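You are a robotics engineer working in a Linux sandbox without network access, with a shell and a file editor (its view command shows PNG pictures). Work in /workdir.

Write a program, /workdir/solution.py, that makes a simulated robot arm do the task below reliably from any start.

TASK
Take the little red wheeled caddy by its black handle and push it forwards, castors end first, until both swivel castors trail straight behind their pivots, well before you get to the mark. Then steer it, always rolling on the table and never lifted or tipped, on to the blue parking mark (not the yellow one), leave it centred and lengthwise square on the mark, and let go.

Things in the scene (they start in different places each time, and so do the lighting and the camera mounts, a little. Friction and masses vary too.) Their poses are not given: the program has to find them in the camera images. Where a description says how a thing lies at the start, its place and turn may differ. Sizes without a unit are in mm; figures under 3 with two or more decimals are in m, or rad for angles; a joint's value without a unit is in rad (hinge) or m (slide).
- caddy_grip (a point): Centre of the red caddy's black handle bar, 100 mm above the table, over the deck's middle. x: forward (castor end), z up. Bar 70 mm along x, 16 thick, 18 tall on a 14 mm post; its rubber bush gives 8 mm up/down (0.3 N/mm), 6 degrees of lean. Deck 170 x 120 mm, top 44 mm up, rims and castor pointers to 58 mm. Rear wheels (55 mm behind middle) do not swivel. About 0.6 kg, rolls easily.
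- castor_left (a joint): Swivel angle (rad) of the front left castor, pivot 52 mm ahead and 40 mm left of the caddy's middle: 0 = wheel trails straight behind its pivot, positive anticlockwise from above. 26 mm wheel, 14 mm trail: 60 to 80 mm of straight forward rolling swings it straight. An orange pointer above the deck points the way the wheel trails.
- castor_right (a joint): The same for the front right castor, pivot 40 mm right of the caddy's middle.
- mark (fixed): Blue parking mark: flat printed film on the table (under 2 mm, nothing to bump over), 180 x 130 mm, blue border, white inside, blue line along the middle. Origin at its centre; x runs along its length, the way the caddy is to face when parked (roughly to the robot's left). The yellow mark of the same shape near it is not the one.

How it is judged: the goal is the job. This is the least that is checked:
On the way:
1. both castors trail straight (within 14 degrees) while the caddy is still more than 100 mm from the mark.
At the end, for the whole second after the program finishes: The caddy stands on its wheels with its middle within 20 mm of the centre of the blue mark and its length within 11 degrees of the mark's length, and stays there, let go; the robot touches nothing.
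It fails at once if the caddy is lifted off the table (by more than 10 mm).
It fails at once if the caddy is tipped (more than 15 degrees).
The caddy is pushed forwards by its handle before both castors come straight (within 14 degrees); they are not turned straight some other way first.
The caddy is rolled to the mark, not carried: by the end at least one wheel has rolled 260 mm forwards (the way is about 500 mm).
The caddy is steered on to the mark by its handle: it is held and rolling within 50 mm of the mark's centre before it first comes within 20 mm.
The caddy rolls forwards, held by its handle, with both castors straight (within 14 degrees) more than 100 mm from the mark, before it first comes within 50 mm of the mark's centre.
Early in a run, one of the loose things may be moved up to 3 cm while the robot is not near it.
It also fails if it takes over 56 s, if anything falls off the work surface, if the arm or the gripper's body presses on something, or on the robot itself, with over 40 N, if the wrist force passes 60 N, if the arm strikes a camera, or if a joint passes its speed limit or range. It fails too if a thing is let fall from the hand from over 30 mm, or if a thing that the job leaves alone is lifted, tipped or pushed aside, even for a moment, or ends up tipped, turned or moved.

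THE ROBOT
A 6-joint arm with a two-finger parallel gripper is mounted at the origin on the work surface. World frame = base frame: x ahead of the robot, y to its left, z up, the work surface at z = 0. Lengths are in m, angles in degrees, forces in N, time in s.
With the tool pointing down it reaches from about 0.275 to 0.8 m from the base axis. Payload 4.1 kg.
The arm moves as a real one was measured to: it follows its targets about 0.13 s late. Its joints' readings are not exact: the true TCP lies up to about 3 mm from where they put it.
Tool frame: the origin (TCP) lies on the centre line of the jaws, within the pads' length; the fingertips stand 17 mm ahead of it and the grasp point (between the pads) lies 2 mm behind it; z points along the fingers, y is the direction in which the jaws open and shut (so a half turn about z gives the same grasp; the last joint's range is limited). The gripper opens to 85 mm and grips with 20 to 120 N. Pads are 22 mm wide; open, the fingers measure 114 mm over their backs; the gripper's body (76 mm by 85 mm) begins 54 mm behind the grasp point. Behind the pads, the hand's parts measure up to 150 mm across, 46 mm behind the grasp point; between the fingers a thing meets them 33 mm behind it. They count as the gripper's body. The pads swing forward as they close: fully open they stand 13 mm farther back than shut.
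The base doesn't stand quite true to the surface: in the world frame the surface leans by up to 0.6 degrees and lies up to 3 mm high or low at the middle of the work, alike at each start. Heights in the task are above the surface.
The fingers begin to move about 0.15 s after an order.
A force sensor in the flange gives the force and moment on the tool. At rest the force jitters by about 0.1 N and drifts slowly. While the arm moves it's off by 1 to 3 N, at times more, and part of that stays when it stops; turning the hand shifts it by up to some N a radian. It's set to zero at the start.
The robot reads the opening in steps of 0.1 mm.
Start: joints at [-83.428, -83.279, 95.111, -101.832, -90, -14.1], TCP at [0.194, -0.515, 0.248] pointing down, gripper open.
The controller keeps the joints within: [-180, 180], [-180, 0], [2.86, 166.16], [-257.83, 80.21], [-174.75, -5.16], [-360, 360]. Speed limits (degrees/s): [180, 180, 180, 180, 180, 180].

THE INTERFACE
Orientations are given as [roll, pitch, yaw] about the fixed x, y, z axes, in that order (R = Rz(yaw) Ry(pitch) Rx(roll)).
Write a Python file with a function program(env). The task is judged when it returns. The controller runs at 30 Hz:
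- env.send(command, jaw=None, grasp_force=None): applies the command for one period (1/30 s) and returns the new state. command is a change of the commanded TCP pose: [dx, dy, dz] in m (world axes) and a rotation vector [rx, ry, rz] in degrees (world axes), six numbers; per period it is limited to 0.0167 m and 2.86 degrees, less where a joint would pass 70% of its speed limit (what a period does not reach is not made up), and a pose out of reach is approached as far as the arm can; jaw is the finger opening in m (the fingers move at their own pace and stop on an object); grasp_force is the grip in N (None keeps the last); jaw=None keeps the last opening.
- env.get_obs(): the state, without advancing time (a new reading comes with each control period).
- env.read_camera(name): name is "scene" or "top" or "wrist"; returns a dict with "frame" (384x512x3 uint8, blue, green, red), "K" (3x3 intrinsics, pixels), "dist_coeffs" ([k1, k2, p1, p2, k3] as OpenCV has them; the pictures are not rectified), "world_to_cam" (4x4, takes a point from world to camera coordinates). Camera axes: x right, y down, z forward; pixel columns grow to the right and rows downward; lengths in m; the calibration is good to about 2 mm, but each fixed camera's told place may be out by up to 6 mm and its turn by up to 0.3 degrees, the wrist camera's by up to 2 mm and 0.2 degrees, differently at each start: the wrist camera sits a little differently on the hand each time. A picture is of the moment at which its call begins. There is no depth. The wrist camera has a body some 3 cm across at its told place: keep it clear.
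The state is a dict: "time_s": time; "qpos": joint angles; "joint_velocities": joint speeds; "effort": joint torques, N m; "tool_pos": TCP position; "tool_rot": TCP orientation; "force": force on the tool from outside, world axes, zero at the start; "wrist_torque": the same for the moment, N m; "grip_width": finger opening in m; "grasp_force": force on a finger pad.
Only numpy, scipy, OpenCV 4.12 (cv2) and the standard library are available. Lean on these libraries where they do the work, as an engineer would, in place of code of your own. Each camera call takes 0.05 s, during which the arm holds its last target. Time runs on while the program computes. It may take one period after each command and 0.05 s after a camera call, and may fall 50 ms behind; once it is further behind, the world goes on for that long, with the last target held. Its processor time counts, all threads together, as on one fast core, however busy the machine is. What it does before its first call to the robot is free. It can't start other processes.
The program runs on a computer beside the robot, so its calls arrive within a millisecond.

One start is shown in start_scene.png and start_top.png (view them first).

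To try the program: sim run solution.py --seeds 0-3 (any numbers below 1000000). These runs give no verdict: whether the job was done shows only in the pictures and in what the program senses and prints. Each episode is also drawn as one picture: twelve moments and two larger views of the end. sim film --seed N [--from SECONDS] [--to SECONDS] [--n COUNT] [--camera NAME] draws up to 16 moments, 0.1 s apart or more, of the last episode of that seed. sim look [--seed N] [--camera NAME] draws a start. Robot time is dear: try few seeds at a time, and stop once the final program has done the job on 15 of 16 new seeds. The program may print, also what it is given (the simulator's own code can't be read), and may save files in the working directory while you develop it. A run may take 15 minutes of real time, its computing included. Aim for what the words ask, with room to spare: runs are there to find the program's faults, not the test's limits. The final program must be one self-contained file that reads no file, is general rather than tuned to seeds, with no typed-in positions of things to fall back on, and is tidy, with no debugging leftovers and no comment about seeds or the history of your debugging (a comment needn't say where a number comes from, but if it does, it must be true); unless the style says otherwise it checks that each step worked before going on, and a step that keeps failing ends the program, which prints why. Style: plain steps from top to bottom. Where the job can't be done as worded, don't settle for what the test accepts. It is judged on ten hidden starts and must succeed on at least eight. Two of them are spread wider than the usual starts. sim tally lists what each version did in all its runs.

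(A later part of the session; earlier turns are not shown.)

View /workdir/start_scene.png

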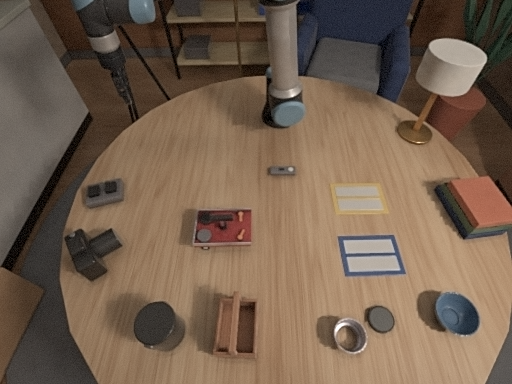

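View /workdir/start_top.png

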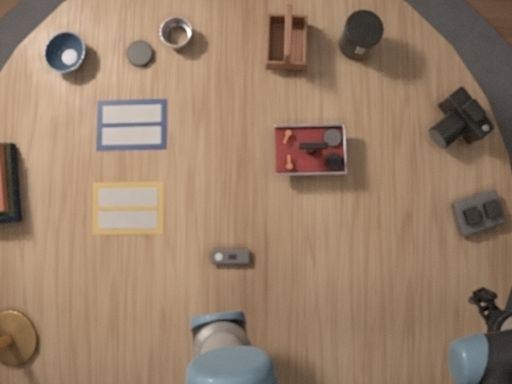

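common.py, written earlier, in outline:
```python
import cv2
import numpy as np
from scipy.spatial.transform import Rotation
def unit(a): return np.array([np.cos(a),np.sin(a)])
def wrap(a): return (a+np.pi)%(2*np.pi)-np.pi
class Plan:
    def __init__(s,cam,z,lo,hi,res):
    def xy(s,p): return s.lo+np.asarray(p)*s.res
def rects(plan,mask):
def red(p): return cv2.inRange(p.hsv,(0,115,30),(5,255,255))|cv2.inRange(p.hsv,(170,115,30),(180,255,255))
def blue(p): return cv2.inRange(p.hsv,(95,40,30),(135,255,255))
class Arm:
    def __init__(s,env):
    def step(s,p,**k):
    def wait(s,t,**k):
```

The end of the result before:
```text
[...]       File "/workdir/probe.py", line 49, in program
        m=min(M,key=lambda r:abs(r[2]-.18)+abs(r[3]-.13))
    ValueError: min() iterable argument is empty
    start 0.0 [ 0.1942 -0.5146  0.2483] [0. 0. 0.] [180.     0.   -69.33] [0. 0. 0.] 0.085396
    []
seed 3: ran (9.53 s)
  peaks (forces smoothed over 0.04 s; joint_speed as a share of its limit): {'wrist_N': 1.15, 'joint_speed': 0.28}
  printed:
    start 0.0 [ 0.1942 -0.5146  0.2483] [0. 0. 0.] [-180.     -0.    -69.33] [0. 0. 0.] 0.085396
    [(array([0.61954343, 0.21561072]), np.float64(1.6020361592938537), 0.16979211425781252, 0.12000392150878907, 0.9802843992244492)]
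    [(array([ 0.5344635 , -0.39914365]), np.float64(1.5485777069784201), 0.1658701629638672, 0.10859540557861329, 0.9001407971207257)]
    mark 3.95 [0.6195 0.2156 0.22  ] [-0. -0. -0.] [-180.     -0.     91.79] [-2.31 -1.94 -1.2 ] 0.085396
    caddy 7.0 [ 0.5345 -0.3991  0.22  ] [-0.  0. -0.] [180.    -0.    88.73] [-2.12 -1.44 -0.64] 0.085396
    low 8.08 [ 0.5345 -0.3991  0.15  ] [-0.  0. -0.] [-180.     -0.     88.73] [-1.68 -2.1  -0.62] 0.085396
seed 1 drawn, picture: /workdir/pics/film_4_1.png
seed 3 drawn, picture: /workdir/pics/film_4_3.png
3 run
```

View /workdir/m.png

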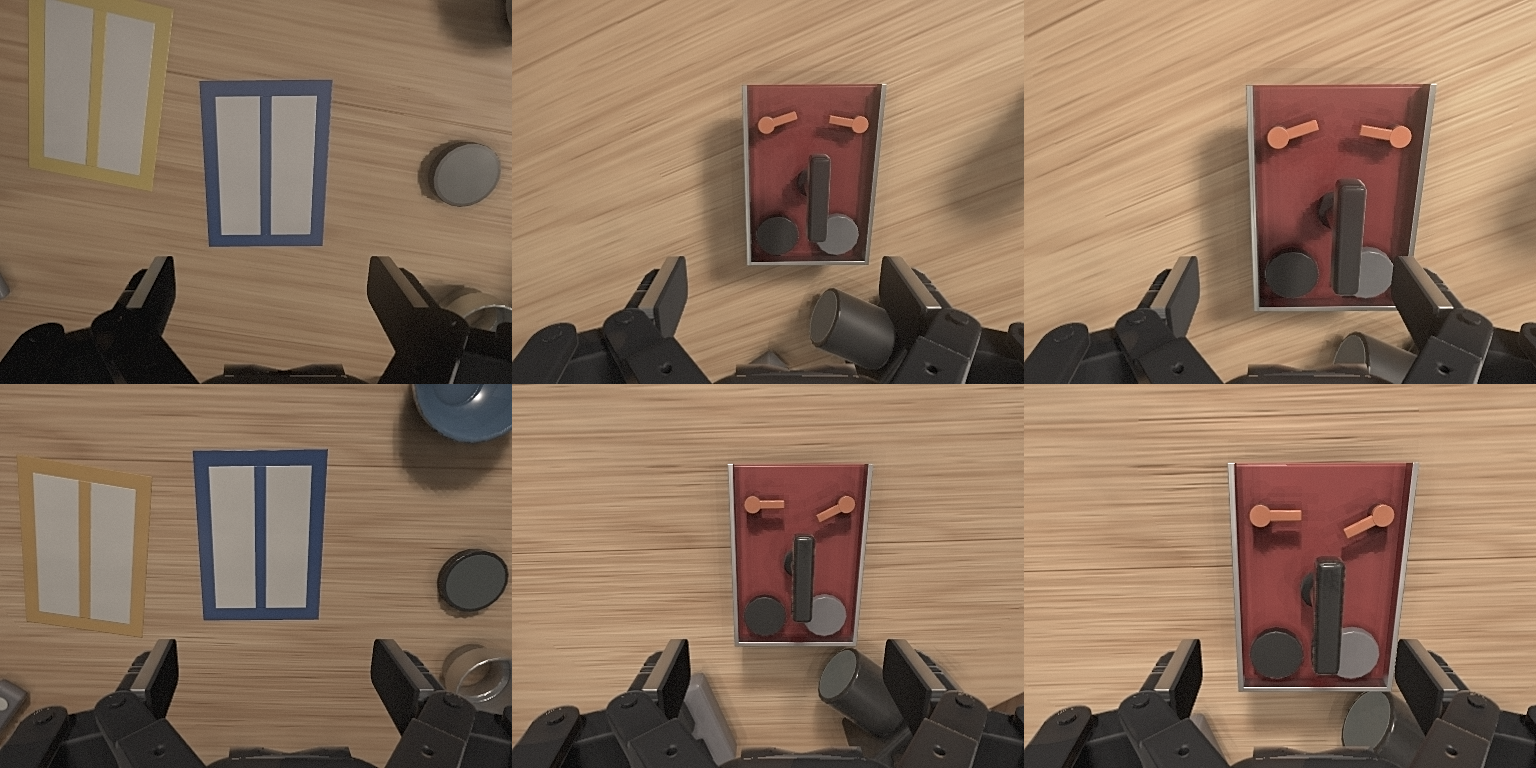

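```bash
cd /workdir; for s in 7 8 9 10 11 12 13 14 15 16 17 18; do sim look --seed $s --camera top >/dev/null; done; ls pics; cat > an.py <<'E'
from common import *
import glob,pickle
fs=sorted(glob.glob('pics/look_*.png'),key=lambda f:int(f.split('_')[1][:-4]))
I=[cv2.imread(f) for f in fs if not f.endswith('_7.png')]
cv2.imwrite('m.png',np.vstack([np.hstack(I[6+i*4:10+i*4]) for i in range(3)]))
W=[l[2]['wrist']['frame'] for f in sorted(glob.glob('d/a_*')) for l in pickle.load(open(f,'rb'))[1:3]]
def ch(im):
    l=np.log(cv2.GaussianBlur(im.astype(np.float32),(0,0),0.8)+8)
    return np.dstack([l[...,0]-l[...,2],l[...,2]-l[...,1],l[...,1]-l[...,0]])
rows=[]
for im in [I[1],I[4],I[5],W[0],W[1]]:
    c=ch(im);m=np.median(c.reshape(-1,3),0);print(m)
    rows.append(np.hstack([np.clip(128+160*(c-m)[...,k],0,255) for k in range(3)]))
cv2.imwrite('z.png',np.vstack(rows).astype(np.uint8))
for n,im,pts in [('mark',W[0],[(265,150),(240,150),(350,150),(90,100)]),('cad',W[1],[(254,125),(348,124),(300,100),(260,170),(340,180),(400,100),(307,200)]),('cad',W[3],[(240,120),(334,120),(290,95),(245,170),(400,100)])]:
    c=ch(im)
    for x,y in pts: print(n,im[y,x],c[y,x].round(2))
E
python3 an.py
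```

View /workdir/m.png

View /workdir/z.png

```text
film_4_1.png
film_4_3.png
look_1.png
look_10.png
look_11.png
look_12.png
look_13.png
look_14.png
look_15.png
look_16.png
look_17.png
look_18.png
look_19.png
look_2.png
look_3.png
look_4.png
look_5.png
look_6.png
look_7.png
look_8.png
look_9.png
[-0.45400667  0.21555567  0.23770618]
[-0.38856792  0.18075371  0.20698714]
[-0.4339838   0.20923209  0.22400093]
[-0.39517045  0.17464876  0.21765828]
[-0.41484308  0.18563867  0.22672272]
mark [97 81 76] [ 0.23 -0.06 -0.17]
mark [133 142 150] [-0.11  0.05  0.06]
mark [100 125 150] [-0.38  0.17  0.21]
mark [ 85 119 136] [-0.43  0.12  0.3 ]
cad [ 83 111 179] [-0.72  0.45  0.27]
cad [ 93 122 193] [-0.7   0.44  0.26]
cad [ 71  78 136] [-0.61  0.53  0.08]
cad [ 68  72 130] [-0.62  0.56  0.05]
cad [ 57  61 117] [-0.64  0.57  0.07]
cad [143 178 211] [-0.39  0.17  0.22]
cad [53 57 64] [-0.16  0.11  0.06]
cad [ 86 113 177] [-0.69  0.43  0.26]
cad [ 79 106 170] [-0.71  0.44  0.27]
cad [ 68  72 137] [-0.66  0.61  0.05]
cad [ 68  71 134] [-0.66  0.62  0.04]
cad [107 137 168] [-0.41  0.19  0.22]
```

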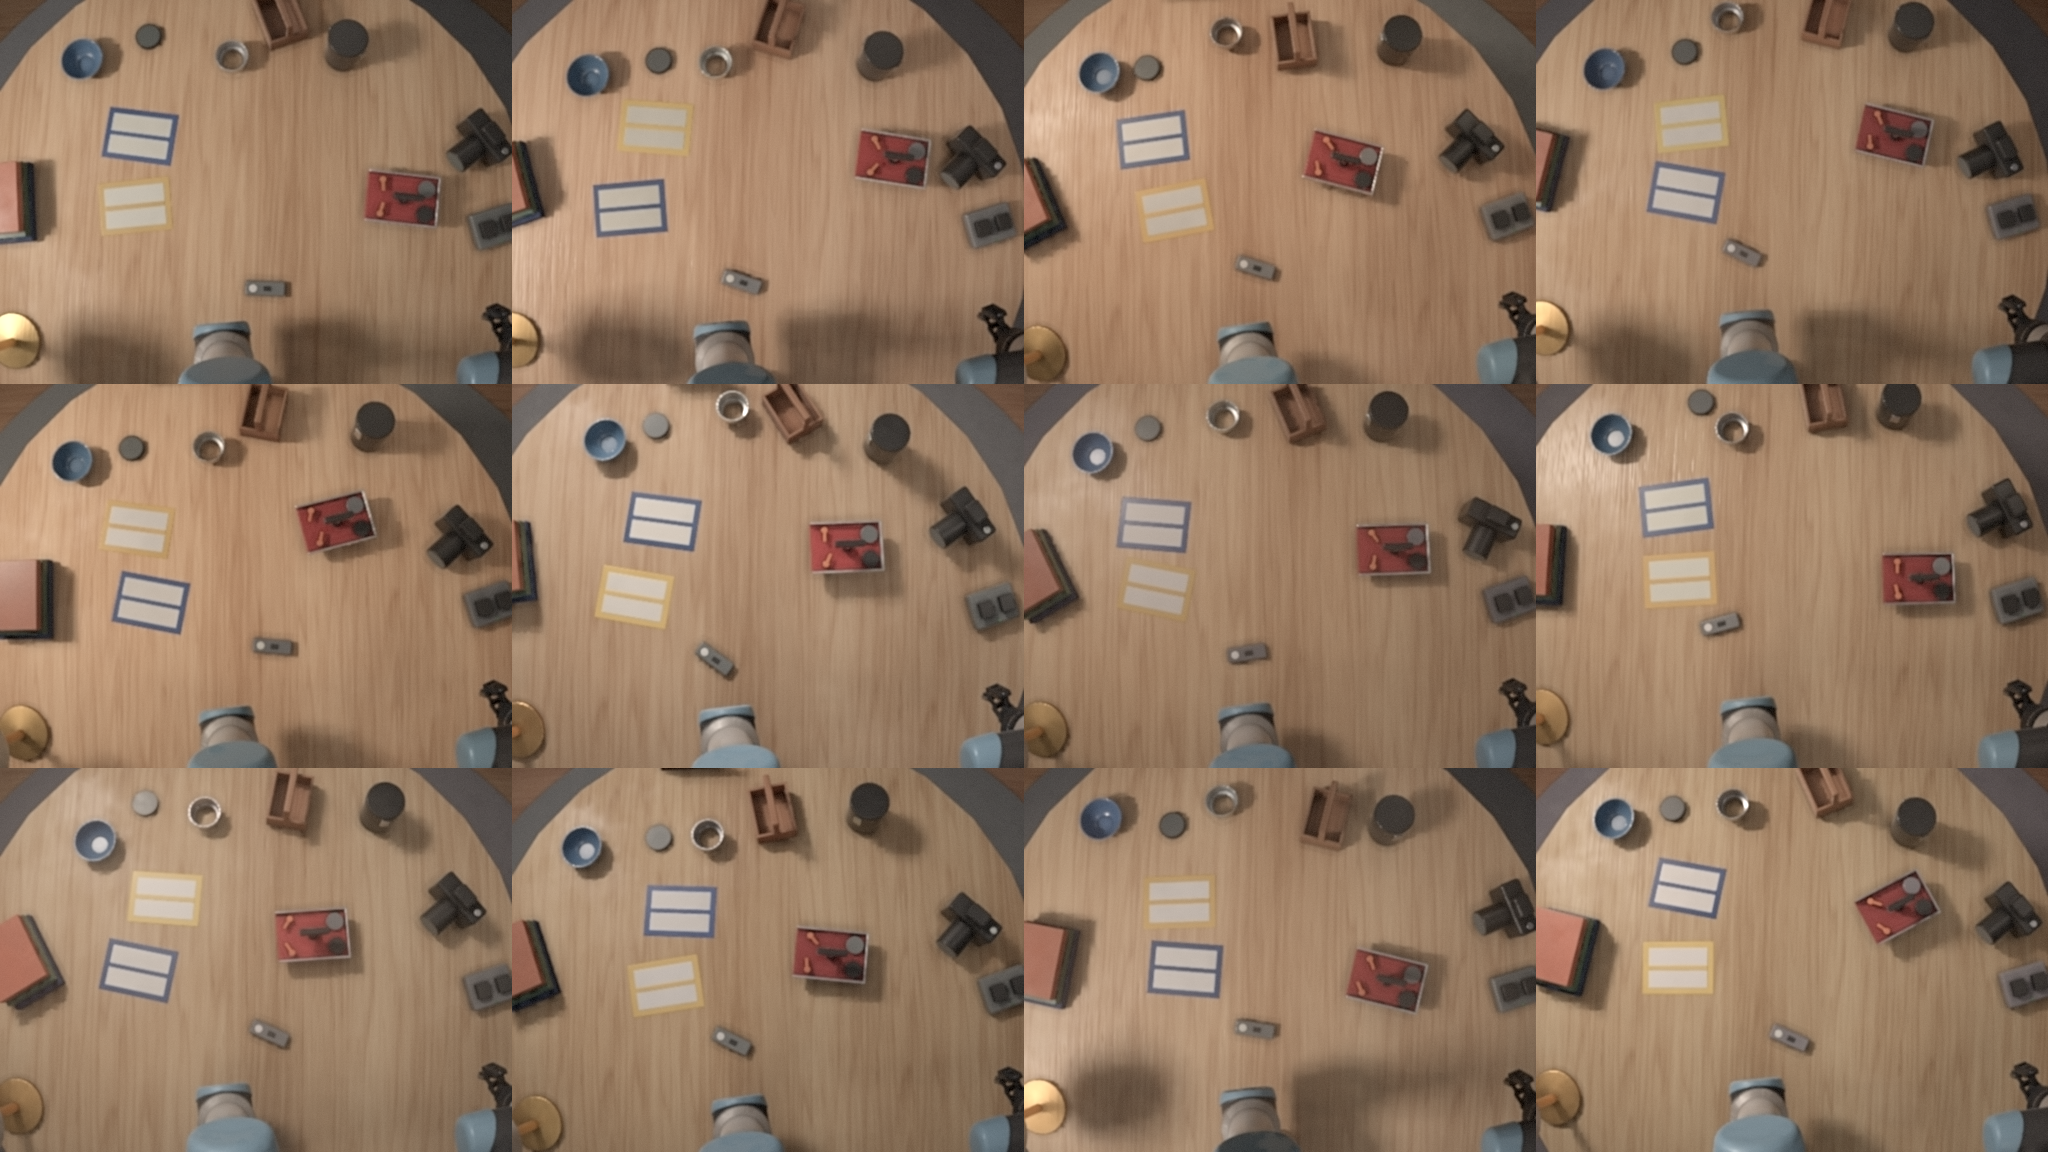

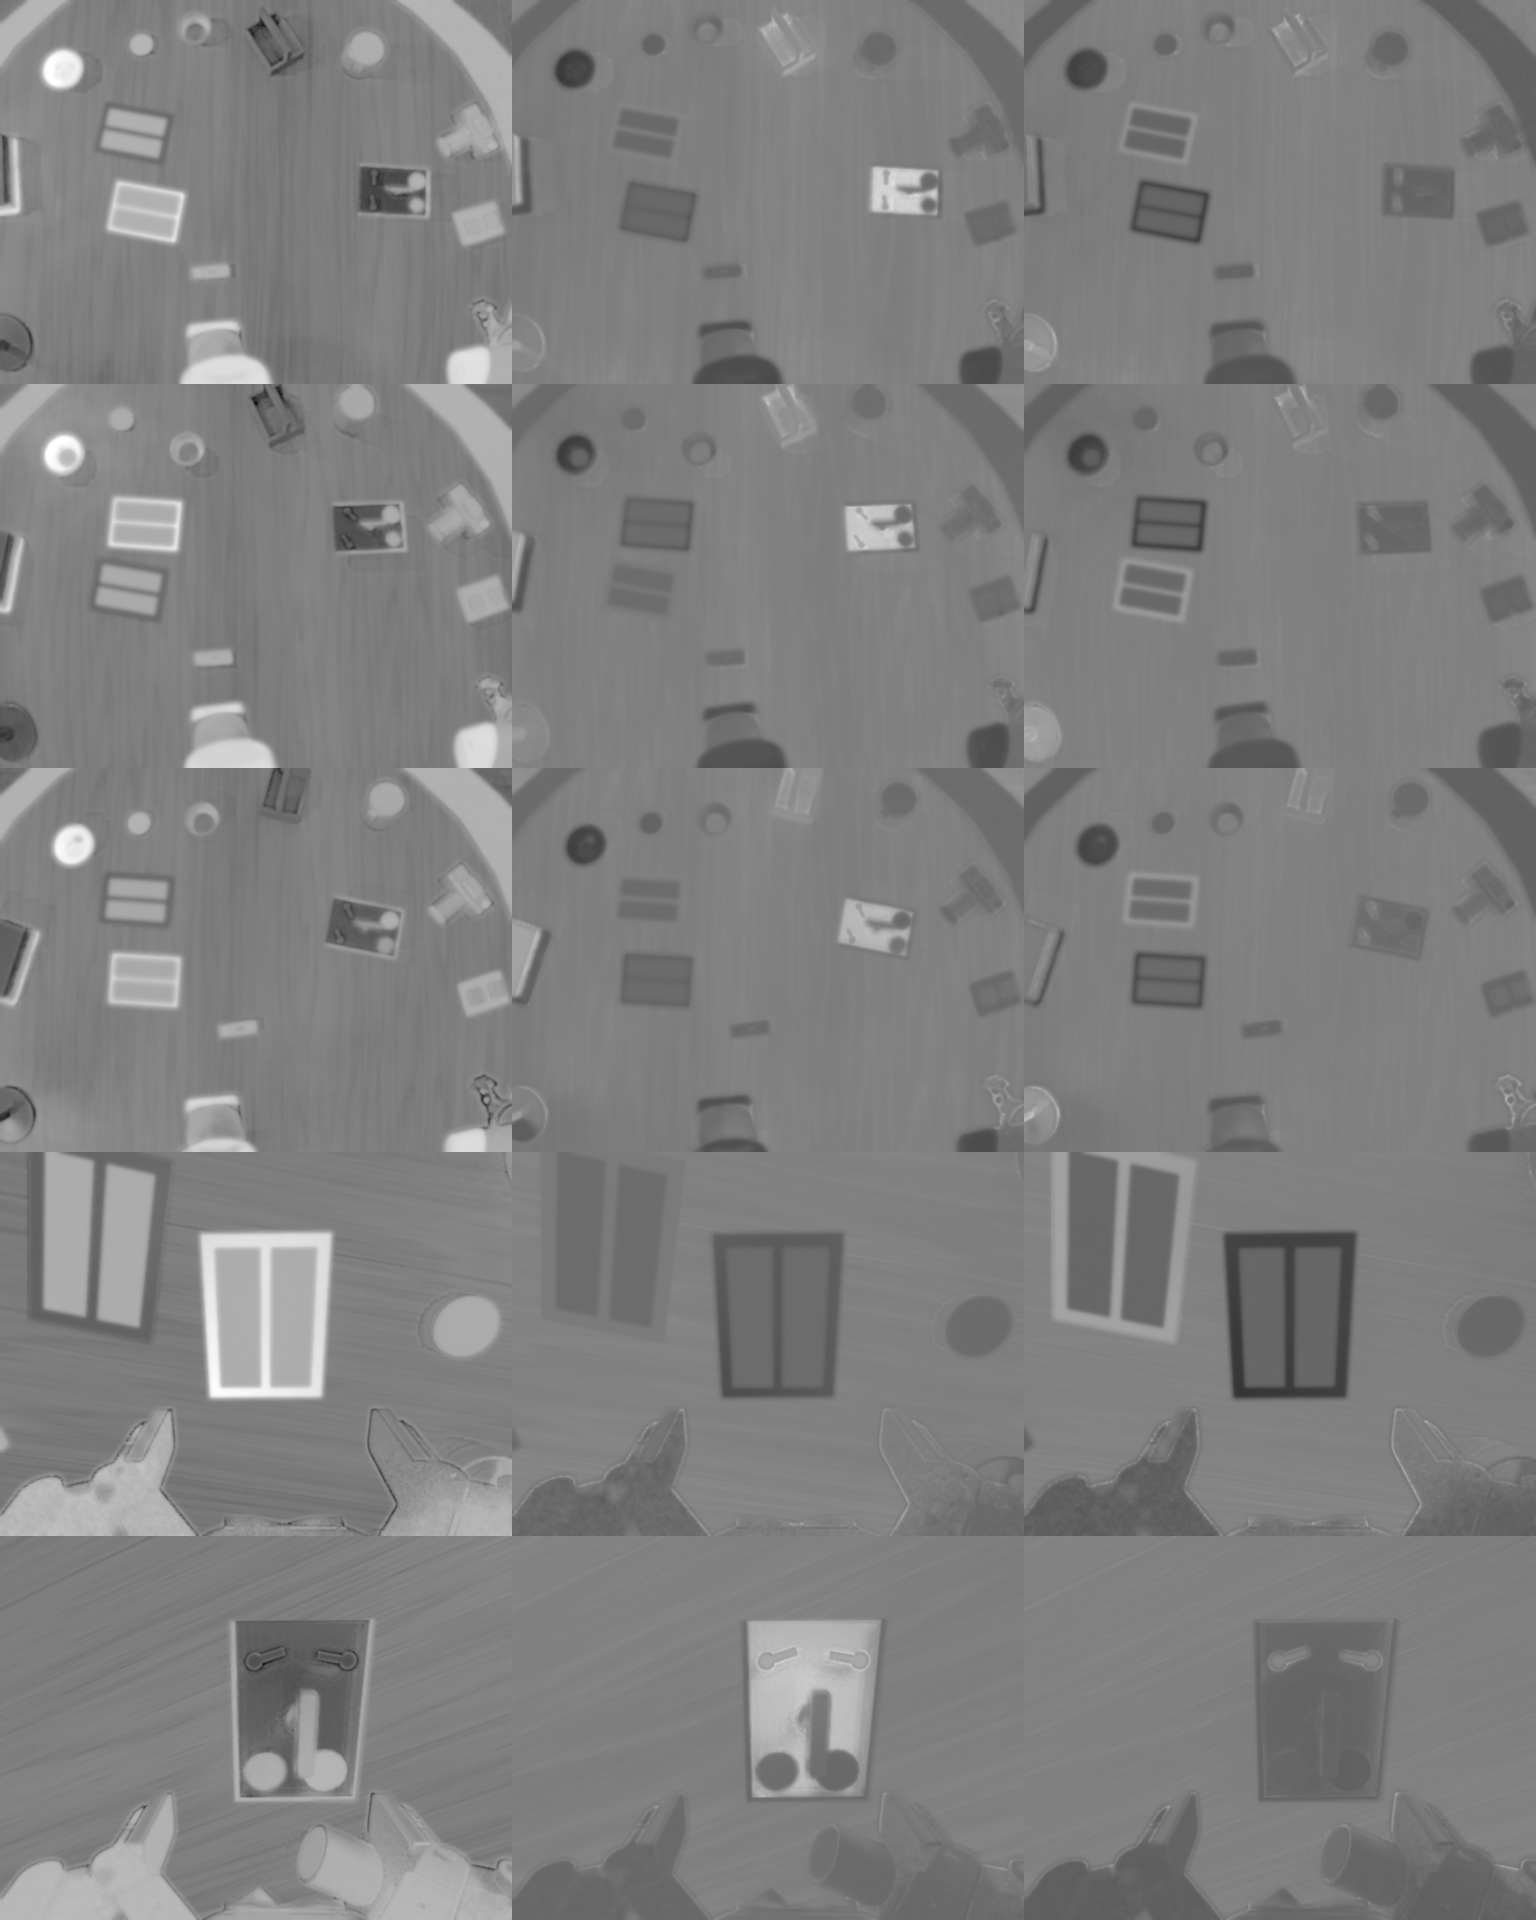

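```bash
cd /workdir; cat > solution.py <<'E'
"""Push the red caddy straight until its castors trail, then park it on the blue mark.

A pose is [x, y, z, heading] in m and rad. For the caddy and the mark, z is the height of
the table under them. The hand always points down, its x axis (the wrist camera's side)
along the heading, so that the camera sees the castor pointers while the handle is held.
"""
import cv2
import numpy as np
from scipy import ndimage

PERIOD = 1 / 30

HANDLE_HEIGHT, HANDLE_THICKNESS = 0.100, 0.016
DECK_HEIGHT, DECK_SIZE = 0.044, np.array([0.170, 0.120])
POINTER_HEIGHT, PIVOT_AHEAD, PIVOT_SPACING = 0.058, 0.052, 0.080
AXLE_BEHIND = 0.055
MARK_SIZE, MARK_BORDER, MARK_LINE = np.array([0.180, 0.130]), 0.012, 0.010
BLUE_INK, YELLOW_INK, WHITE_INK = 0.7, -0.15, 0.3  # blueness, the table's being 0

SURVEY_CENTRE, SURVEY_HALF = np.array([0.52, -0.05]), np.array([0.36, 0.60])
TRAVEL_HEIGHT, CLOSE_LOOK_HEIGHT = 0.23, 0.16
TRAVEL_SPEED, TRAVEL_TURN_RATE = 0.25, 0.85
ROLL_SPEED, ROLL_TURN_RATE = 0.06, 0.30
JAW_OPEN, GRIP_FORCE = 0.055, 50
STRAIGHT = np.radians(6)
LEG_LENGTH = 0.10
WANTED_CLEARANCE = 0.05
TRIES = 3


class StepFailed(Exception):
    """A step did not work; the message says why."""


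# ---------------------------------------------------------------- geometry

def wrap(angle):
    return (angle + np.pi) % (2 * np.pi) - np.pi


def direction(angle):
    return np.stack([np.cos(angle), np.sin(angle)], axis=-1)


def bearing(vector):
    return np.arctan2(vector[..., 1], vector[..., 0])


def compose(pose, offset):
    """The pose (or poses) lying at `offset` in the frame of `pose`."""
    x, y, z, heading = np.moveaxis(np.asarray(pose), -1, 0)
    c, s = np.cos(heading), np.sin(heading)
    dx, dy, dz, turn = offset
    return np.stack([x + c * dx - s * dy, y + s * dx + c * dy, z + dz, heading + turn], axis=-1)


def relative(pose, other):
    """Where `other` lies in the frame of `pose`."""
    dx, dy, dz, turn = np.asarray(other) - pose
    c, s = np.cos(pose[3]), np.sin(pose[3])
    return np.array([c * dx + s * dy, c * dy - s * dx, dz, wrap(turn)])


def above(pose, height):
    return compose(pose, [0, 0, height, 0])


def describe(offset):
    return (f"{offset[0] * 1000:+.1f} mm along, {offset[1] * 1000:+.1f} mm across, "
            f"{np.degrees(offset[3]):+.1f} deg")


# ---------------------------------------------------------------- vision

def colour_ratios(image):
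    """Log red/green and log green/blue, which shadows hardly change."""
    blue, green, red = cv2.split(np.log(image.astype(np.float32) + 8))
    return np.dstack([red - green, green - blue])


class PlanView:
    """A picture redrawn on the level plane at height z: columns along x, rows along y.

    Colours are relative to `wood`, the table's colour; by default the view's median.
    """

    def __init__(self, shot, centre, half, z, step, wood=None):
        self.corner, self.z, self.step = np.asarray(centre[:2]) - half, z, step
        self.eye = np.linalg.inv(shot["world_to_cam"])[:3, 3]
        size = np.round(2 * np.broadcast_to(half, 2) / step).astype(int).tolist()
        to_world = np.array([[step, 0, self.corner[0]], [0, step, self.corner[1]],
                             [0, 0, z], [0, 0, 1]])
        to_camera = shot["world_to_cam"][:3] @ to_world
        maps = cv2.initUndistortRectifyMap(shot["K"], np.asarray(shot["dist_coeffs"]),
                                           np.linalg.inv(to_camera), np.eye(3), size, cv2.CV_32FC1)
        frame = cv2.GaussianBlur(shot["frame"], (0, 0), 0.7)
        image = cv2.remap(frame, *maps, cv2.INTER_LINEAR, borderMode=cv2.BORDER_REPLICATE)
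        ratios = colour_ratios(image)
        self.wood = np.median(ratios[::4, ::4], axis=(0, 1)) if wood is None else wood
        self.redness, self.yellowness = cv2.split(ratios - self.wood)
        self.blueness = -self.redness - self.yellowness
        self.brightness = cv2.cvtColor(image, cv2.COLOR_BGR2GRAY)

    def world(self, pixel):
        return self.corner + np.asarray(pixel) * self.step

    def pixel(self, point):
        return (np.asarray(point) - self.corner) / self.step

    def true_point(self, point, scale):
        """Where a point really is, if things there look `scale` times their true size."""
        return self.eye + (np.append(point, self.z) - self.eye) / scale

    def disc(self, diameter):
        size = int(diameter / self.step) | 1
        return cv2.getStructuringElement(cv2.MORPH_ELLIPSE, (size, size))


def mark_template(heading, ink, step):
    """The blueness of a mark on bare table, on a square patch centred on it."""
    count = int(0.115 / step)
    x, y = np.meshgrid(*[np.arange(-count, count + 1) * step] * 2)
    along = np.abs(x * np.cos(heading) + y * np.sin(heading))
    across = np.abs(y * np.cos(heading) - x * np.sin(heading))
    depth = np.minimum(MARK_SIZE[0] / 2 - along, MARK_SIZE[1] / 2 - across)
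    white_depth = np.minimum(depth - MARK_BORDER, across - MARK_LINE / 2)
    film, white = np.clip(np.array([depth, white_depth]) / step + 0.5, 0, 1)
    return (ink * film + (WHITE_INK - ink) * white).astype(np.float32)


def match_mark(view, ink, headings):
    """The pose at which a mark of this ink fits the view best, or None."""
    fits = []
    for heading in headings:
        template = mark_template(heading, ink, view.step)
        scores = cv2.matchTemplate(view.blueness, template, cv2.TM_CCOEFF_NORMED)
        _, score, _, corner = cv2.minMaxLoc(scores)
        fits.append((score, *view.world(np.add(corner, len(template) // 2)), 0.0, heading))
    best = max(fits)
    return np.array(best[1:]) if best[0] > 0.6 else None


def find_mark(view, ink):
    """Rough pose of a mark; of its two ends, the one on the robot's left is the front."""
    return match_mark(view, ink, np.radians(np.arange(30, 151, 4)))


def measure_mark(shot, guess):
    """Exact pose of the blue mark from a wrist picture, or None."""
    view = PlanView(shot, guess, 0.15, 0.0, 0.002)
    rough = match_mark(view, BLUE_INK, guess[3] + np.radians([-6, -3, 0, 3, 6]))
    if rough is None:
        return None
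    template = mark_template(rough[3], BLUE_INK, view.step)
    middle = len(template) // 2
    warp = np.float32(np.c_[np.eye(2), view.pixel(rough[:2]) - middle])
    try:
        _, warp = cv2.findTransformECC(template, view.blueness, warp, cv2.MOTION_AFFINE)
    except cv2.error:
        return None
    scale = np.sqrt(np.linalg.det(warp[:, :2]))
    if abs(scale - 1) > 0.05:
        return None
    centre = view.true_point(view.world(warp @ [middle, middle, 1]), scale)
    return np.append(centre, bearing(warp[:, :2] @ direction(rough[3])))


def find_caddy(view):
    """Rough pose of the caddy: the deck-sized red patch, whose emptier end is the front."""
    red = np.uint8(view.redness - view.yellowness > 0.25)
    fits = []
    for contour in cv2.findContours(red, cv2.RETR_EXTERNAL, cv2.CHAIN_APPROX_SIMPLE)[0]:
        centre, sides, angle = cv2.minAreaRect(contour)
        misfit = np.abs(np.sort(sides)[::-1] * view.step - DECK_SIZE).max()
        if misfit > 0.03:
            continue
        heading = np.radians(angle if sides[0] > sides[1] else angle + 90)
        patch = cv2.drawContours(np.zeros_like(red), [contour], 0, 1, cv2.FILLED) & red
        if (cv2.findNonZero(patch).mean(axis=(0, 1)) - centre) @ direction(heading) < 0:
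            heading += np.pi
        fits.append((misfit, *view.world(centre), 0.0, wrap(heading)))
    return np.array(min(fits)[1:]) if fits else None


def fit_pointer(view, blob):
    """Pivot and pointing direction of a keyhole-shaped blob."""
    points = view.world(cv2.findNonZero(blob)[:, 0])
    edge = view.world(cv2.findContours(blob, cv2.RETR_EXTERNAL, cv2.CHAIN_APPROX_NONE)[0][0][:, 0])
    pivot = view.world(cv2.minMaxLoc(cv2.distanceTransform(blob, cv2.DIST_L2, 5))[3])
    for _ in range(2):
        pointing = bearing(points.mean(axis=0) - pivot)
        hub = edge[np.abs(wrap(bearing(edge - pivot) - pointing)) > np.radians(55)]
        circle = np.linalg.lstsq(np.c_[2 * hub, np.ones(len(hub))], (hub ** 2).sum(1), rcond=None)
        pivot = circle[0][:2]
    reach = np.linalg.norm(points - pivot, axis=1)
    return pivot, bearing(points[reach > reach.max() / 2].mean(axis=0) - pivot)


def measure_caddy(shot, guess, wood):
    """The caddy's pose and its two castor angles, from the pointers in a wrist picture, or None."""
    front = compose(guess, [PIVOT_AHEAD, 0, 0, 0])
    view = PlanView(shot, front, 0.11, guess[2] + POINTER_HEIGHT, 0.0005, wood)
    deck = view.redness - view.yellowness > 0.25
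    if not deck.any():
        return None
    orange = (view.redness > 0.12) & (view.yellowness > np.median(view.yellowness[deck]) + 0.10)
    orange = cv2.morphologyEx(np.uint8(orange), cv2.MORPH_OPEN, view.disc(0.004))
    count, labels, stats, _ = cv2.connectedComponentsWithStats(orange)
    pointers = [fit_pointer(view, np.uint8(labels == i)) for i in range(1, count)
                if 180e-6 < stats[i, cv2.CC_STAT_AREA] * view.step ** 2 < 500e-6]
    for left, left_pointing in pointers:
        for right, right_pointing in pointers:
            scale = np.linalg.norm(left - right) / PIVOT_SPACING
            turn = wrap(bearing(left - right) - np.pi / 2 - guess[3])
            if abs(scale - 1) < 0.07 and abs(turn) < np.radians(25):
                heading = guess[3] + turn
                between = np.append(view.true_point((left + right) / 2, scale), heading)
                castors = wrap(np.array([left_pointing, right_pointing]) - heading - np.pi)
                return compose(between, [-PIVOT_AHEAD, 0, -POINTER_HEIGHT, 0]), castors
    return None


def clearance_map(view, passable):
    """Distance from each pixel to the nearest thing on the table, bar those at `passable` poses."""
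    coloured = np.hypot(view.blueness, view.redness) > 0.16
    glare = view.brightness > np.median(view.brightness)
    things = np.uint8(coloured & ~glare)
    for pose in passable:
        box = (view.pixel(pose[:2]), (MARK_SIZE + 0.035) / view.step, np.degrees(pose[3]))
        cv2.fillConvexPoly(things, np.int32(np.round(cv2.boxPoints(box))), 0)
    things = cv2.morphologyEx(things, cv2.MORPH_OPEN, view.disc(0.010))
    return cv2.distanceTransform(1 - things, cv2.DIST_L2, 5) * view.step


def look(env, camera, what, measure):
    """Take pictures until `measure` finds something in one."""
    for _ in range(TRIES):
        result = measure(env.read_camera(camera))
        if result is not None:
            return result
    raise StepFailed(f"the {camera} camera does not show {what}")


# ---------------------------------------------------------------- route

def rolling_curve(start, goal, lead_out, lead_in):
    """Caddy poses along a Bezier curve of the rear axle, so that no wheel slides sideways."""
    first, last = (compose(pose, [-AXLE_BEHIND, 0, 0, 0])[:2] for pose in (start, goal))
    span = np.linalg.norm(last - first)
    points = np.array([first, first + lead_out * span * direction(start[3]),
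                       last - lead_in * span * direction(goal[3]), last])
    t = np.linspace(0, 1, 81)[:, None]
    axle = np.hstack([(1 - t) ** 3, 3 * t * (1 - t) ** 2, 3 * t ** 2 * (1 - t), t ** 3]) @ points
    tangent = np.hstack([(1 - t) ** 2, 2 * t * (1 - t), t ** 2]) @ np.diff(points, axis=0)
    poses = np.c_[axle, np.full(len(t), start[2]), np.unwrap(bearing(tangent))]
    return compose(poses, [AXLE_BEHIND, 0, 0, 0])


def route_clearances(route, view, clearance):
    """The room around the caddy's outline at each pose of a route."""
    half_length, half_width = DECK_SIZE / 2 + 0.005
    outline = [(x, y) for x in np.linspace(-half_length, half_length, 7)
               for y in (-half_width, 0, half_width)]
    swept = view.pixel([compose(route, [x, y, 0, 0])[:, :2] for x, y in outline])
    room = ndimage.map_coordinates(clearance, [swept[..., 1], swept[..., 0]], order=1, mode="nearest")
    return room.min(axis=0)


def plan_route(start, goal, view, clearance):
    """The gentlest curve to the goal that keeps away from other things, and its least room."""
    options = []
    for lead_out in np.linspace(0.1, 0.7, 7):
        for lead_in in np.linspace(0.1, 0.7, 7):
            route = rolling_curve(start, goal, lead_out, lead_in)
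            steps = np.diff(compose(route, [-AXLE_BEHIND, 0, 0, 0]), axis=0)
            bending = np.sum(steps[:, 3] ** 2 / np.linalg.norm(steps[:, :2], axis=1))
            room = route_clearances(route, view, clearance).min()
            crowding = max(0.0, 1 - room / WANTED_CLEARANCE)
            options.append((bending + 100 * crowding ** 2, room, route))
    _, room, route = min(options, key=lambda option: option[0])
    return route, room


# ---------------------------------------------------------------- arm

class Arm:
    """Smooth moves of the downward-pointing hand; `target` is its commanded pose."""

    def __init__(self, env):
        self.env = env
        self.target = self.pose()

    def pose(self):
        state = self.env.get_obs()
        return np.append(state["tool_pos"], np.radians(state["tool_rot"][2]))

    def wait(self, seconds, **gripper):
        for _ in range(round(seconds / PERIOD)):
            self.env.send(np.zeros(6), **gripper)

    def follow(self, poses, speed, turn_rate, force_limit):
        """Pass through the poses from rest to rest, stopping if the force changes too much."""
        poses = np.vstack([self.target, poses])
        poses[:, 3] = np.unwrap(poses[:, 3])
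        steps = np.diff(poses, axis=0)
        durations = np.hypot(np.linalg.norm(steps[:, :3], axis=1) / speed, steps[:, 3] / turn_rate)
        times = np.append(0, np.cumsum(durations))
        phase = np.linspace(0, 1, int(max(times[-1], 0.5) / PERIOD) + 1)[1:]
        resting_force = self.env.get_obs()["force"]
        for time in times[-1] * phase ** 2 * (3 - 2 * phase):
            pose = np.array([np.interp(time, times, column) for column in poses.T])
            change, self.target = pose - self.target, pose
            state = self.env.send([*change[:3], 0, 0, np.degrees(change[3])])
            if np.linalg.norm(state["force"] - resting_force) > force_limit:
                raise StepFailed("the hand met something in its way")
        self.wait(0.35)
        miss = relative(self.target, self.pose())
        if np.linalg.norm(miss[:3]) > 0.005 or abs(miss[3]) > np.radians(2):
            raise StepFailed(f"the arm did not reach its target ({describe(miss)})")

    def travel(self, pose):
        self.follow(pose, TRAVEL_SPEED, TRAVEL_TURN_RATE, force_limit=35)

    def creep(self, poses):
        self.follow(poses, ROLL_SPEED, ROLL_TURN_RATE, force_limit=20)

    def holds_handle(self):
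        state = self.env.get_obs()
        return abs(state["grip_width"] - HANDLE_THICKNESS) < 0.004 and state["grasp_force"] > 10


# ---------------------------------------------------------------- the job

def park_caddy(env):
    arm = Arm(env)
    home = arm.target.copy()

    def survey(shot, z=0.0):
        return PlanView(shot, SURVEY_CENTRE, SURVEY_HALF, z, 0.004)

    def see_caddy(guess):
        return look(env, "wrist", "the castor pointers", lambda shot: measure_caddy(shot, guess, wood))

    def roll(hand_poses):
        """Roll the held caddy, check the hold, and bring the hand level with the table again."""
        arm.creep(hand_poses)
        pose, angles = see_caddy(compose(arm.pose(), in_hand))
        shift = relative(compose(arm.pose(), in_hand), pose)
        if not arm.holds_handle() or np.linalg.norm(shift[:3]) > 0.015:
            raise StepFailed(f"the handle slipped in the hand ({describe(shift)})")
        if abs(shift[2]) > 0.001:
            arm.creep(above(arm.target, np.clip(shift[2], -0.002, 0.002)))
        return pose, angles

    # 1. Find the blue mark from above, then measure it from close by.
    rough_mark = look(env, "top", "the blue mark", lambda shot: find_mark(survey(shot), BLUE_INK))
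    arm.travel(above(rough_mark, TRAVEL_HEIGHT))
    mark = look(env, "wrist", "the blue mark", lambda shot: measure_mark(shot, rough_mark))

    # 2. Move out of the top camera's view; find the caddy and the things to steer clear of.
    arm.travel(np.append(home[:3], arm.target[3]))
    caddy = look(env, "top", "the caddy", lambda shot: find_caddy(survey(shot, DECK_HEIGHT)))
    table = survey(env.read_camera("top"))
    wood = table.wood
    passable = [caddy, rough_mark, find_mark(table, YELLOW_INK)]
    clearance = clearance_map(table, [pose for pose in passable if pose is not None])

    # 3. Line up over the handle and grip it.
    arm.travel(above(caddy, TRAVEL_HEIGHT))
    caddy, _ = see_caddy(caddy)
    for _ in range(TRIES):
        arm.wait(PERIOD, jaw=JAW_OPEN)
        arm.travel(above(caddy, CLOSE_LOOK_HEIGHT))
        caddy, _ = see_caddy(caddy)
        arm.creep(above(caddy, CLOSE_LOOK_HEIGHT))
        arm.creep(above(caddy, HANDLE_HEIGHT))
        arm.wait(1.2, jaw=0.0, grasp_force=GRIP_FORCE)
        if arm.holds_handle():
            break
        arm.wait(1.0, jaw=JAW_OPEN)
    else:
        raise StepFailed("the fingers did not close on the handle")
    caddy, castors = see_caddy(caddy)
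    in_hand = relative(arm.pose(), caddy)
    print(f"holding the handle; castors at {np.degrees(castors).round()} deg")

    # 4. Push straight ahead until both castors trail.
    for push in (0.07, 0.02, 0.02, 0.02, 0.02):
        caddy, castors = roll(compose(arm.target, [push, 0, 0, 0]))
        if np.abs(castors).max() < STRAIGHT:
            break
    else:
        raise StepFailed(f"the castors stay at {np.degrees(castors).round()} deg")
    print(f"castors at {np.degrees(castors).round()} deg, "
          f"{np.linalg.norm((mark - caddy)[:2]) * 1000:.0f} mm from the mark")

    # 5. Steer on to the mark, a leg at a time.
    to_hand = relative(in_hand, np.zeros(4))
    route, room = plan_route(compose(arm.target, in_hand), mark, table, clearance)
    if room <= 0:
        raise StepFailed("something blocks the way to the mark")
    length = np.linalg.norm(np.diff(route[:, :2], axis=0), axis=1).sum()
    print(f"steering {length * 1000:.0f} mm, at least {room * 1000:.0f} mm clear of other things")
    for leg in np.array_split(compose(route[1:], to_hand), int(np.ceil(length / LEG_LENGTH))):
        leg[:, 2] = arm.target[2]
        caddy, _ = roll(leg)

    # 6. Let go, lift the hand clear, and check where the caddy stands.
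    arm.wait(1.0, jaw=JAW_OPEN)
    if env.get_obs()["grip_width"] < JAW_OPEN - 0.01:
        raise StepFailed("the fingers did not open")
    arm.creep(above(arm.target, CLOSE_LOOK_HEIGHT - HANDLE_HEIGHT))
    arm.travel(above(mark, TRAVEL_HEIGHT))
    caddy, _ = see_caddy(caddy)
    error = relative(mark, caddy)
    if np.linalg.norm(error[:2]) > 0.012 or abs(error[3]) > np.radians(6):
        raise StepFailed(f"the caddy stands off the mark ({describe(error)})")
    print(f"parked: {describe(error)}")


def program(env):
    try:
        park_caddy(env)
    except StepFailed as failure:
        print(f"stopped: {failure}")
E
cat > an.py <<'E'
from solution import *
import glob,pickle,time
np.set_printoptions(precision=4,suppress=True)
for f in sorted(glob.glob('d/a_*')):
    L=pickle.load(open(f,'rb'));top=L[0][2]['top']
    t=time.process_time()
    v=PlanView(top,SURVEY_CENTRE,SURVEY_HALF,0,.004);m=find_mark(v,BLUE_INK);print(m,find_mark(v,YELLOW_INK),v.wood,time.process_time()-t)
    print(measure_mark(L[1][2]['wrist'],m))
    c=find_caddy(PlanView(top,SURVEY_CENTRE,SURVEY_HALF,0.044,.004));print(c,find_caddy(PlanView(L[1][2]['top'],SURVEY_CENTRE,SURVEY_HALF,0.044,.004)))
    for l in L[2:]:
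        t=time.process_time();print(measure_caddy(l[2]['wrist'],c,v.wood),time.process_time()-t)
    w=PlanView(L[1][2]['wrist'],m,.1,0,.001);print(w.blueness[100,25:175:2].round(1))
fs=sorted(glob.glob('pics/look_*.png'),key=lambda f:int(f.split('_')[1][:-4]))
out=[]
for f in fs:
    if f.endswith('_7.png'):continue
    s=dict(top,frame=cv2.imread(f))
    v=PlanView(s,SURVEY_CENTRE,SURVEY_HALF,0,.004);m=find_mark(v,BLUE_INK);y=find_mark(v,YELLOW_INK);c=find_caddy(PlanView(s,SURVEY_CENTRE,SURVEY_HALF,0.044,.004))
    cl=clearance_map(v,[p for p in (m,y,c) if p is not None])
    st=compose(c,[.08,0,0,0]);t=time.process_time();r,room=plan_route(st,m,v,cl)
    print(f,m,y,c,round(room,3),round(route_clearances(rolling_curve(st,m,.33,.33),v,cl).min(),3),round(time.process_time()-t,2))
    im=cv2.cvtColor(v.brightness,cv2.COLOR_GRAY2BGR);im[cl==0]=(0,0,255)
    for p in r[::10]: cv2.polylines(im,[np.int32(cv2.boxPoints((v.pixel(p[:2]),DECK_SIZE/.004,np.degrees(p[3]))))],1,(0,255,0))
    out.append(im)
cv2.imwrite('m.png',cv2.resize(np.vstack([np.hstack(out[:9]),np.hstack(out[9:18])]),None,fx=1.25,fy=1.25))
E
python3 an.py
```

View /workdir/m.png

```text
[0.62   0.226  0.     1.7802] [0.436 0.274 0.    1.501] [0.1985 0.2357] 0.17854077700000004
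[ 0.6223  0.2178 -0.0015  1.7589]
[ 0.5413 -0.3237  0.      1.1903] [ 0.5643 -0.3341  0.      1.1903]
(array([ 0.5669, -0.3412,  0.0125,  1.1932]), array([ 1.925 , -1.7324])) 0.04771086000000002
(array([ 0.5673, -0.3414,  0.0047,  1.1984]), array([ 1.9154, -1.7229])) 0.03917166599999966
[-0.3 -0.3 -0.3 -0.3 -0.1  0.1  0.3  0.4  0.4  0.4  0.4  0.3  0.2  0.1
  0.   0.   0.   0.   0.   0.   0.   0.   0.   0.   0.   0.   0.   0.
  0.   0.   0.   0.   0.   0.   0.1  0.2  0.3  0.3  0.3  0.3  0.3  0.1
  0.   0.   0.   0.   0.   0.   0.   0.   0.   0.   0.   0.   0.   0.
  0.   0.   0.   0.   0.   0.   0.   0.1  0.2  0.3  0.3  0.3  0.3  0.3
  0.2  0.  -0.2 -0.2 -0.3]
[0.62   0.218  0.     1.6406] [0.432  0.198  0.     1.4312] [0.1892 0.2215] 0.17175739700000037
[ 0.6164  0.2201 -0.0006  1.6117]
[ 0.5336 -0.3983  0.      1.5363] [ 0.556  -0.406   0.      1.5708]
(array([ 0.5534, -0.4035, -0.0024,  1.5538]), array([ 1.5787, -1.1411])) 0.040594312999999715
(array([ 0.5534, -0.4031, -0.0024,  1.5519]), array([ 1.5866, -1.1282])) 0.03842238799999986
[-0.3 -0.3 -0.2  0.   0.3  0.4  0.4  0.4  0.5  0.4  0.3  0.1  0.   0.
  0.   0.   0.   0.   0.   0.   0.   0.   0.   0.   0.   0.  -0.  -0.
 -0.   0.  -0.   0.   0.1  0.3  0.5  0.5  0.5  0.5  0.3  0.1  0.   0.
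  0.   0.   0.   0.   0.  -0.  -0.  -0.   0.   0.  -0.  -0.   0.  -0.
 -0.  -0.   0.   0.   0.1  0.2  0.4  0.5  0.5  0.6  0.6  0.5  0.2 -0.1
 -0.2 -0.3 -0.3 -0.3 -0.3]
pics/look_1.png [0.588  0.246  0.     1.7802] [0.404  0.286  0.     1.5708] [ 0.5366 -0.3082  0.      1.249 ] 0.098 0.097 0.12
pics/look_2.png [0.416  0.238  0.     1.4312] [0.616  0.278  0.     1.3614] [ 0.4786 -0.3608  0.      1.5308] 0.054 0.042 0.11
pics/look_3.png [0.62   0.218  0.     1.6406] [0.432  0.198  0.     1.4312] [ 0.5343 -0.3987  0.      1.5351] 0.085 0.085 0.11
pics/look_4.png [0.428  0.23   0.     1.4312] [0.604  0.218  0.     1.4312] [ 0.514  -0.162   0.      1.5708] 0.041 0.026 0.12
pics/look_5.png [0.596 0.246 0.    1.501] [0.428  0.282  0.     1.4312] [ 0.592  -0.3005  0.      1.6539] 0.116 0.116 0.12
pics/look_6.png [0.416 0.242 0.    1.501] [0.616 0.27  0.    1.501] [ 0.5546 -0.2905  0.      1.4219] 0.06 0.057 0.12
pics/look_8.png [0.608  0.262  0.     1.4312] [0.428  0.266  0.     1.7104] [ 0.4622 -0.3822  0.      1.4801] 0.092 0.092 0.11
pics/look_9.png [0.424  0.31   0.     1.7104] [0.628 0.254 0.    1.501] [ 0.5569 -0.3291  0.      1.4464] 0.131 0.13 0.11
pics/look_10.png [0.596  0.29   0.     1.7104] [0.42   0.226  0.     1.7802] [ 0.5462 -0.1816  0.      1.344 ] 0.077 0.077 0.13
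pics/look_11.png [0.464  0.23   0.     1.4312] [0.64   0.222  0.     1.7104] [ 0.6123 -0.2751  0.      1.3654] 0.034 0.02 0.14
pics/look_12.png [0.4    0.226  0.     1.4312] [0.584  0.27   0.     1.4312] [ 0.6027 -0.2212  0.      1.8438] 0.055 0.069 0.13
pics/look_13.png [0.604  0.234  0.     1.4312] [0.412  0.298  0.     1.4312] [ 0.5432 -0.2182  0.      1.6421] 0.1 0.1 0.13
pics/look_14.png [0.596 0.286 0.    1.501] [0.432  0.274  0.     1.4312] [ 0.5395 -0.3008  0.      1.6421] 0.088 0.088 0.14
pics/look_15.png [0.64   0.262  0.     1.7104] [0.456  0.246  0.     1.6406] [ 0.4705 -0.3344  0.      1.6108] 0.085 0.091 0.13
pics/look_16.png [0.44   0.258  0.     1.4312] [0.624 0.198 0.    1.501] [ 0.5329 -0.1667  0.      1.6705] 0.102 0.102 0.13
pics/look_17.png [0.588  0.19   0.     1.5708] [0.404  0.218  0.     1.7802] [ 0.4859 -0.1813  0.      1.5153] 0.075 0.076 0.13
pics/look_18.png [0.444 0.202 0.    1.501] [0.616  0.222  0.     1.6406] [ 0.4272 -0.2874  0.      1.3521] 0.053 0.053 0.15
pics/look_19.png [0.648  0.234  0.     1.4312] [0.448  0.25   0.     1.5708] [ 0.6017 -0.2831  0.      2.0779] 0.097 0.1 0.16
```

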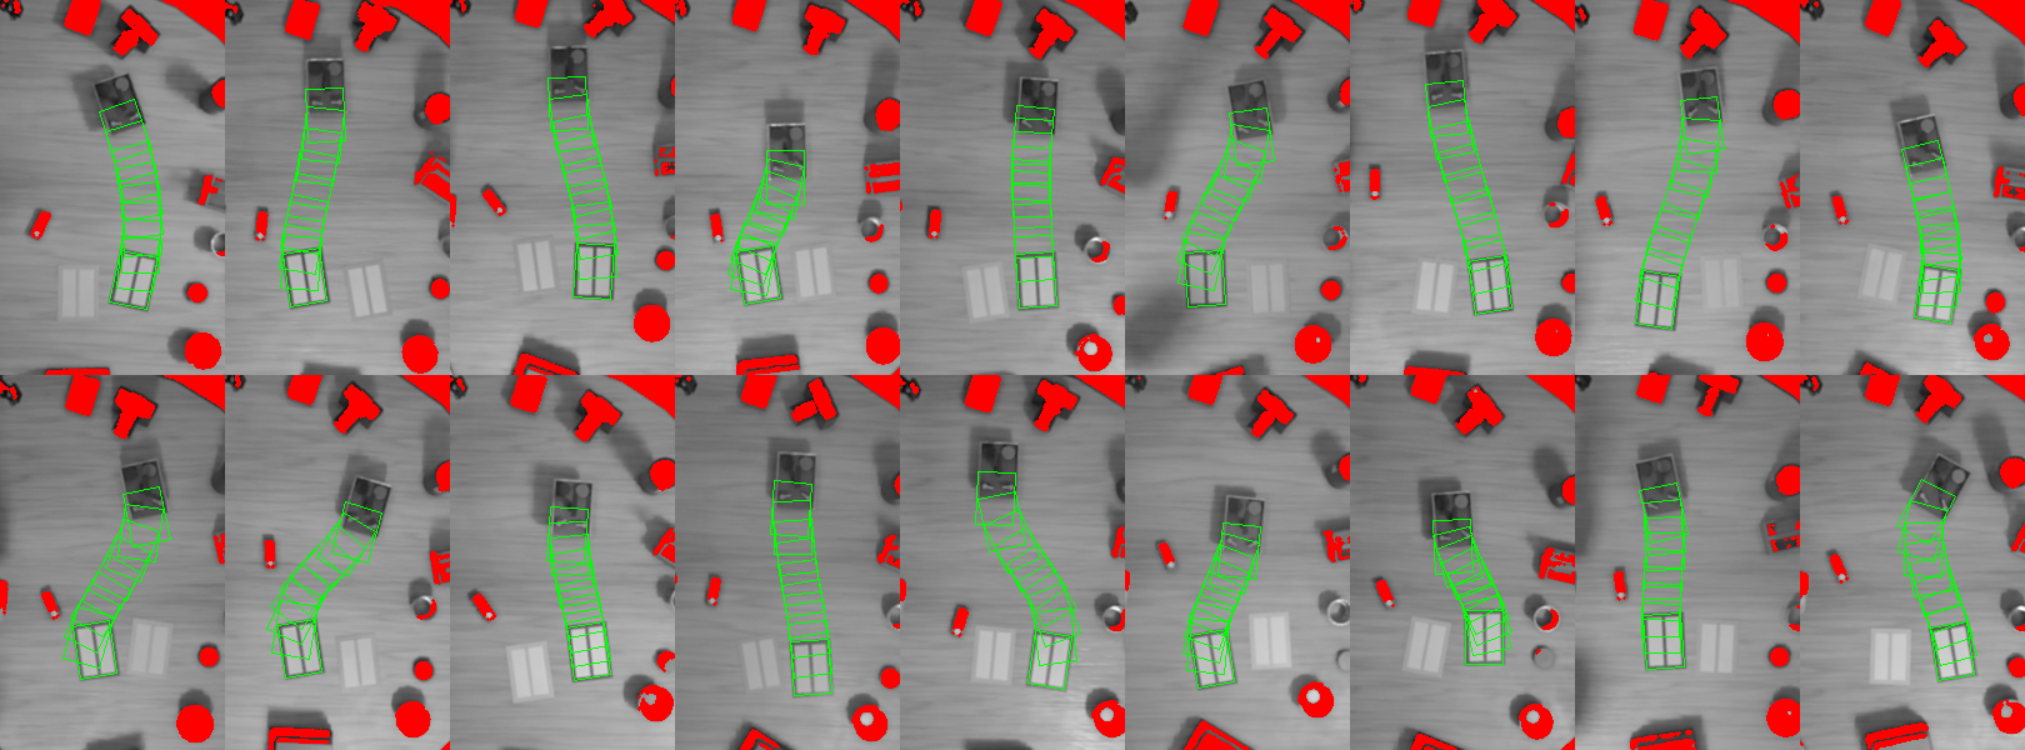

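```bash
cd /workdir; cat > an2.py <<'E'
from solution import *
import glob,pickle,time
rows=[]
for f in sorted(glob.glob('d/a_*')):
    L=pickle.load(open(f,'rb'));top=L[0][2]['top']
    v=PlanView(top,SURVEY_CENTRE,SURVEY_HALF,0,.004);c=find_caddy(PlanView(L[1][2]['top'],SURVEY_CENTRE,SURVEY_HALF,0.044,.004))
    for l in L[2:]:
        view=PlanView(l[2]['wrist'],compose(c,[.052,0,0,0]),np.array([.07,.035]),.058,.0005,v.wood)
        deck = view.redness - view.yellowness > 0.25
        o=(view.redness > 0.12) & (view.yellowness > np.median(view.yellowness[deck]) + 0.10)
        rows.append(np.hstack([view.brightness*1.5,128+400*view.yellowness,400*view.redness,o*255]).clip(0,255))
cv2.imwrite('z.png',cv2.resize(np.vstack(rows).astype(np.uint8),None,fx=1.6,fy=1.6))
E
python3 an2.py
```

View /workdir/z.png

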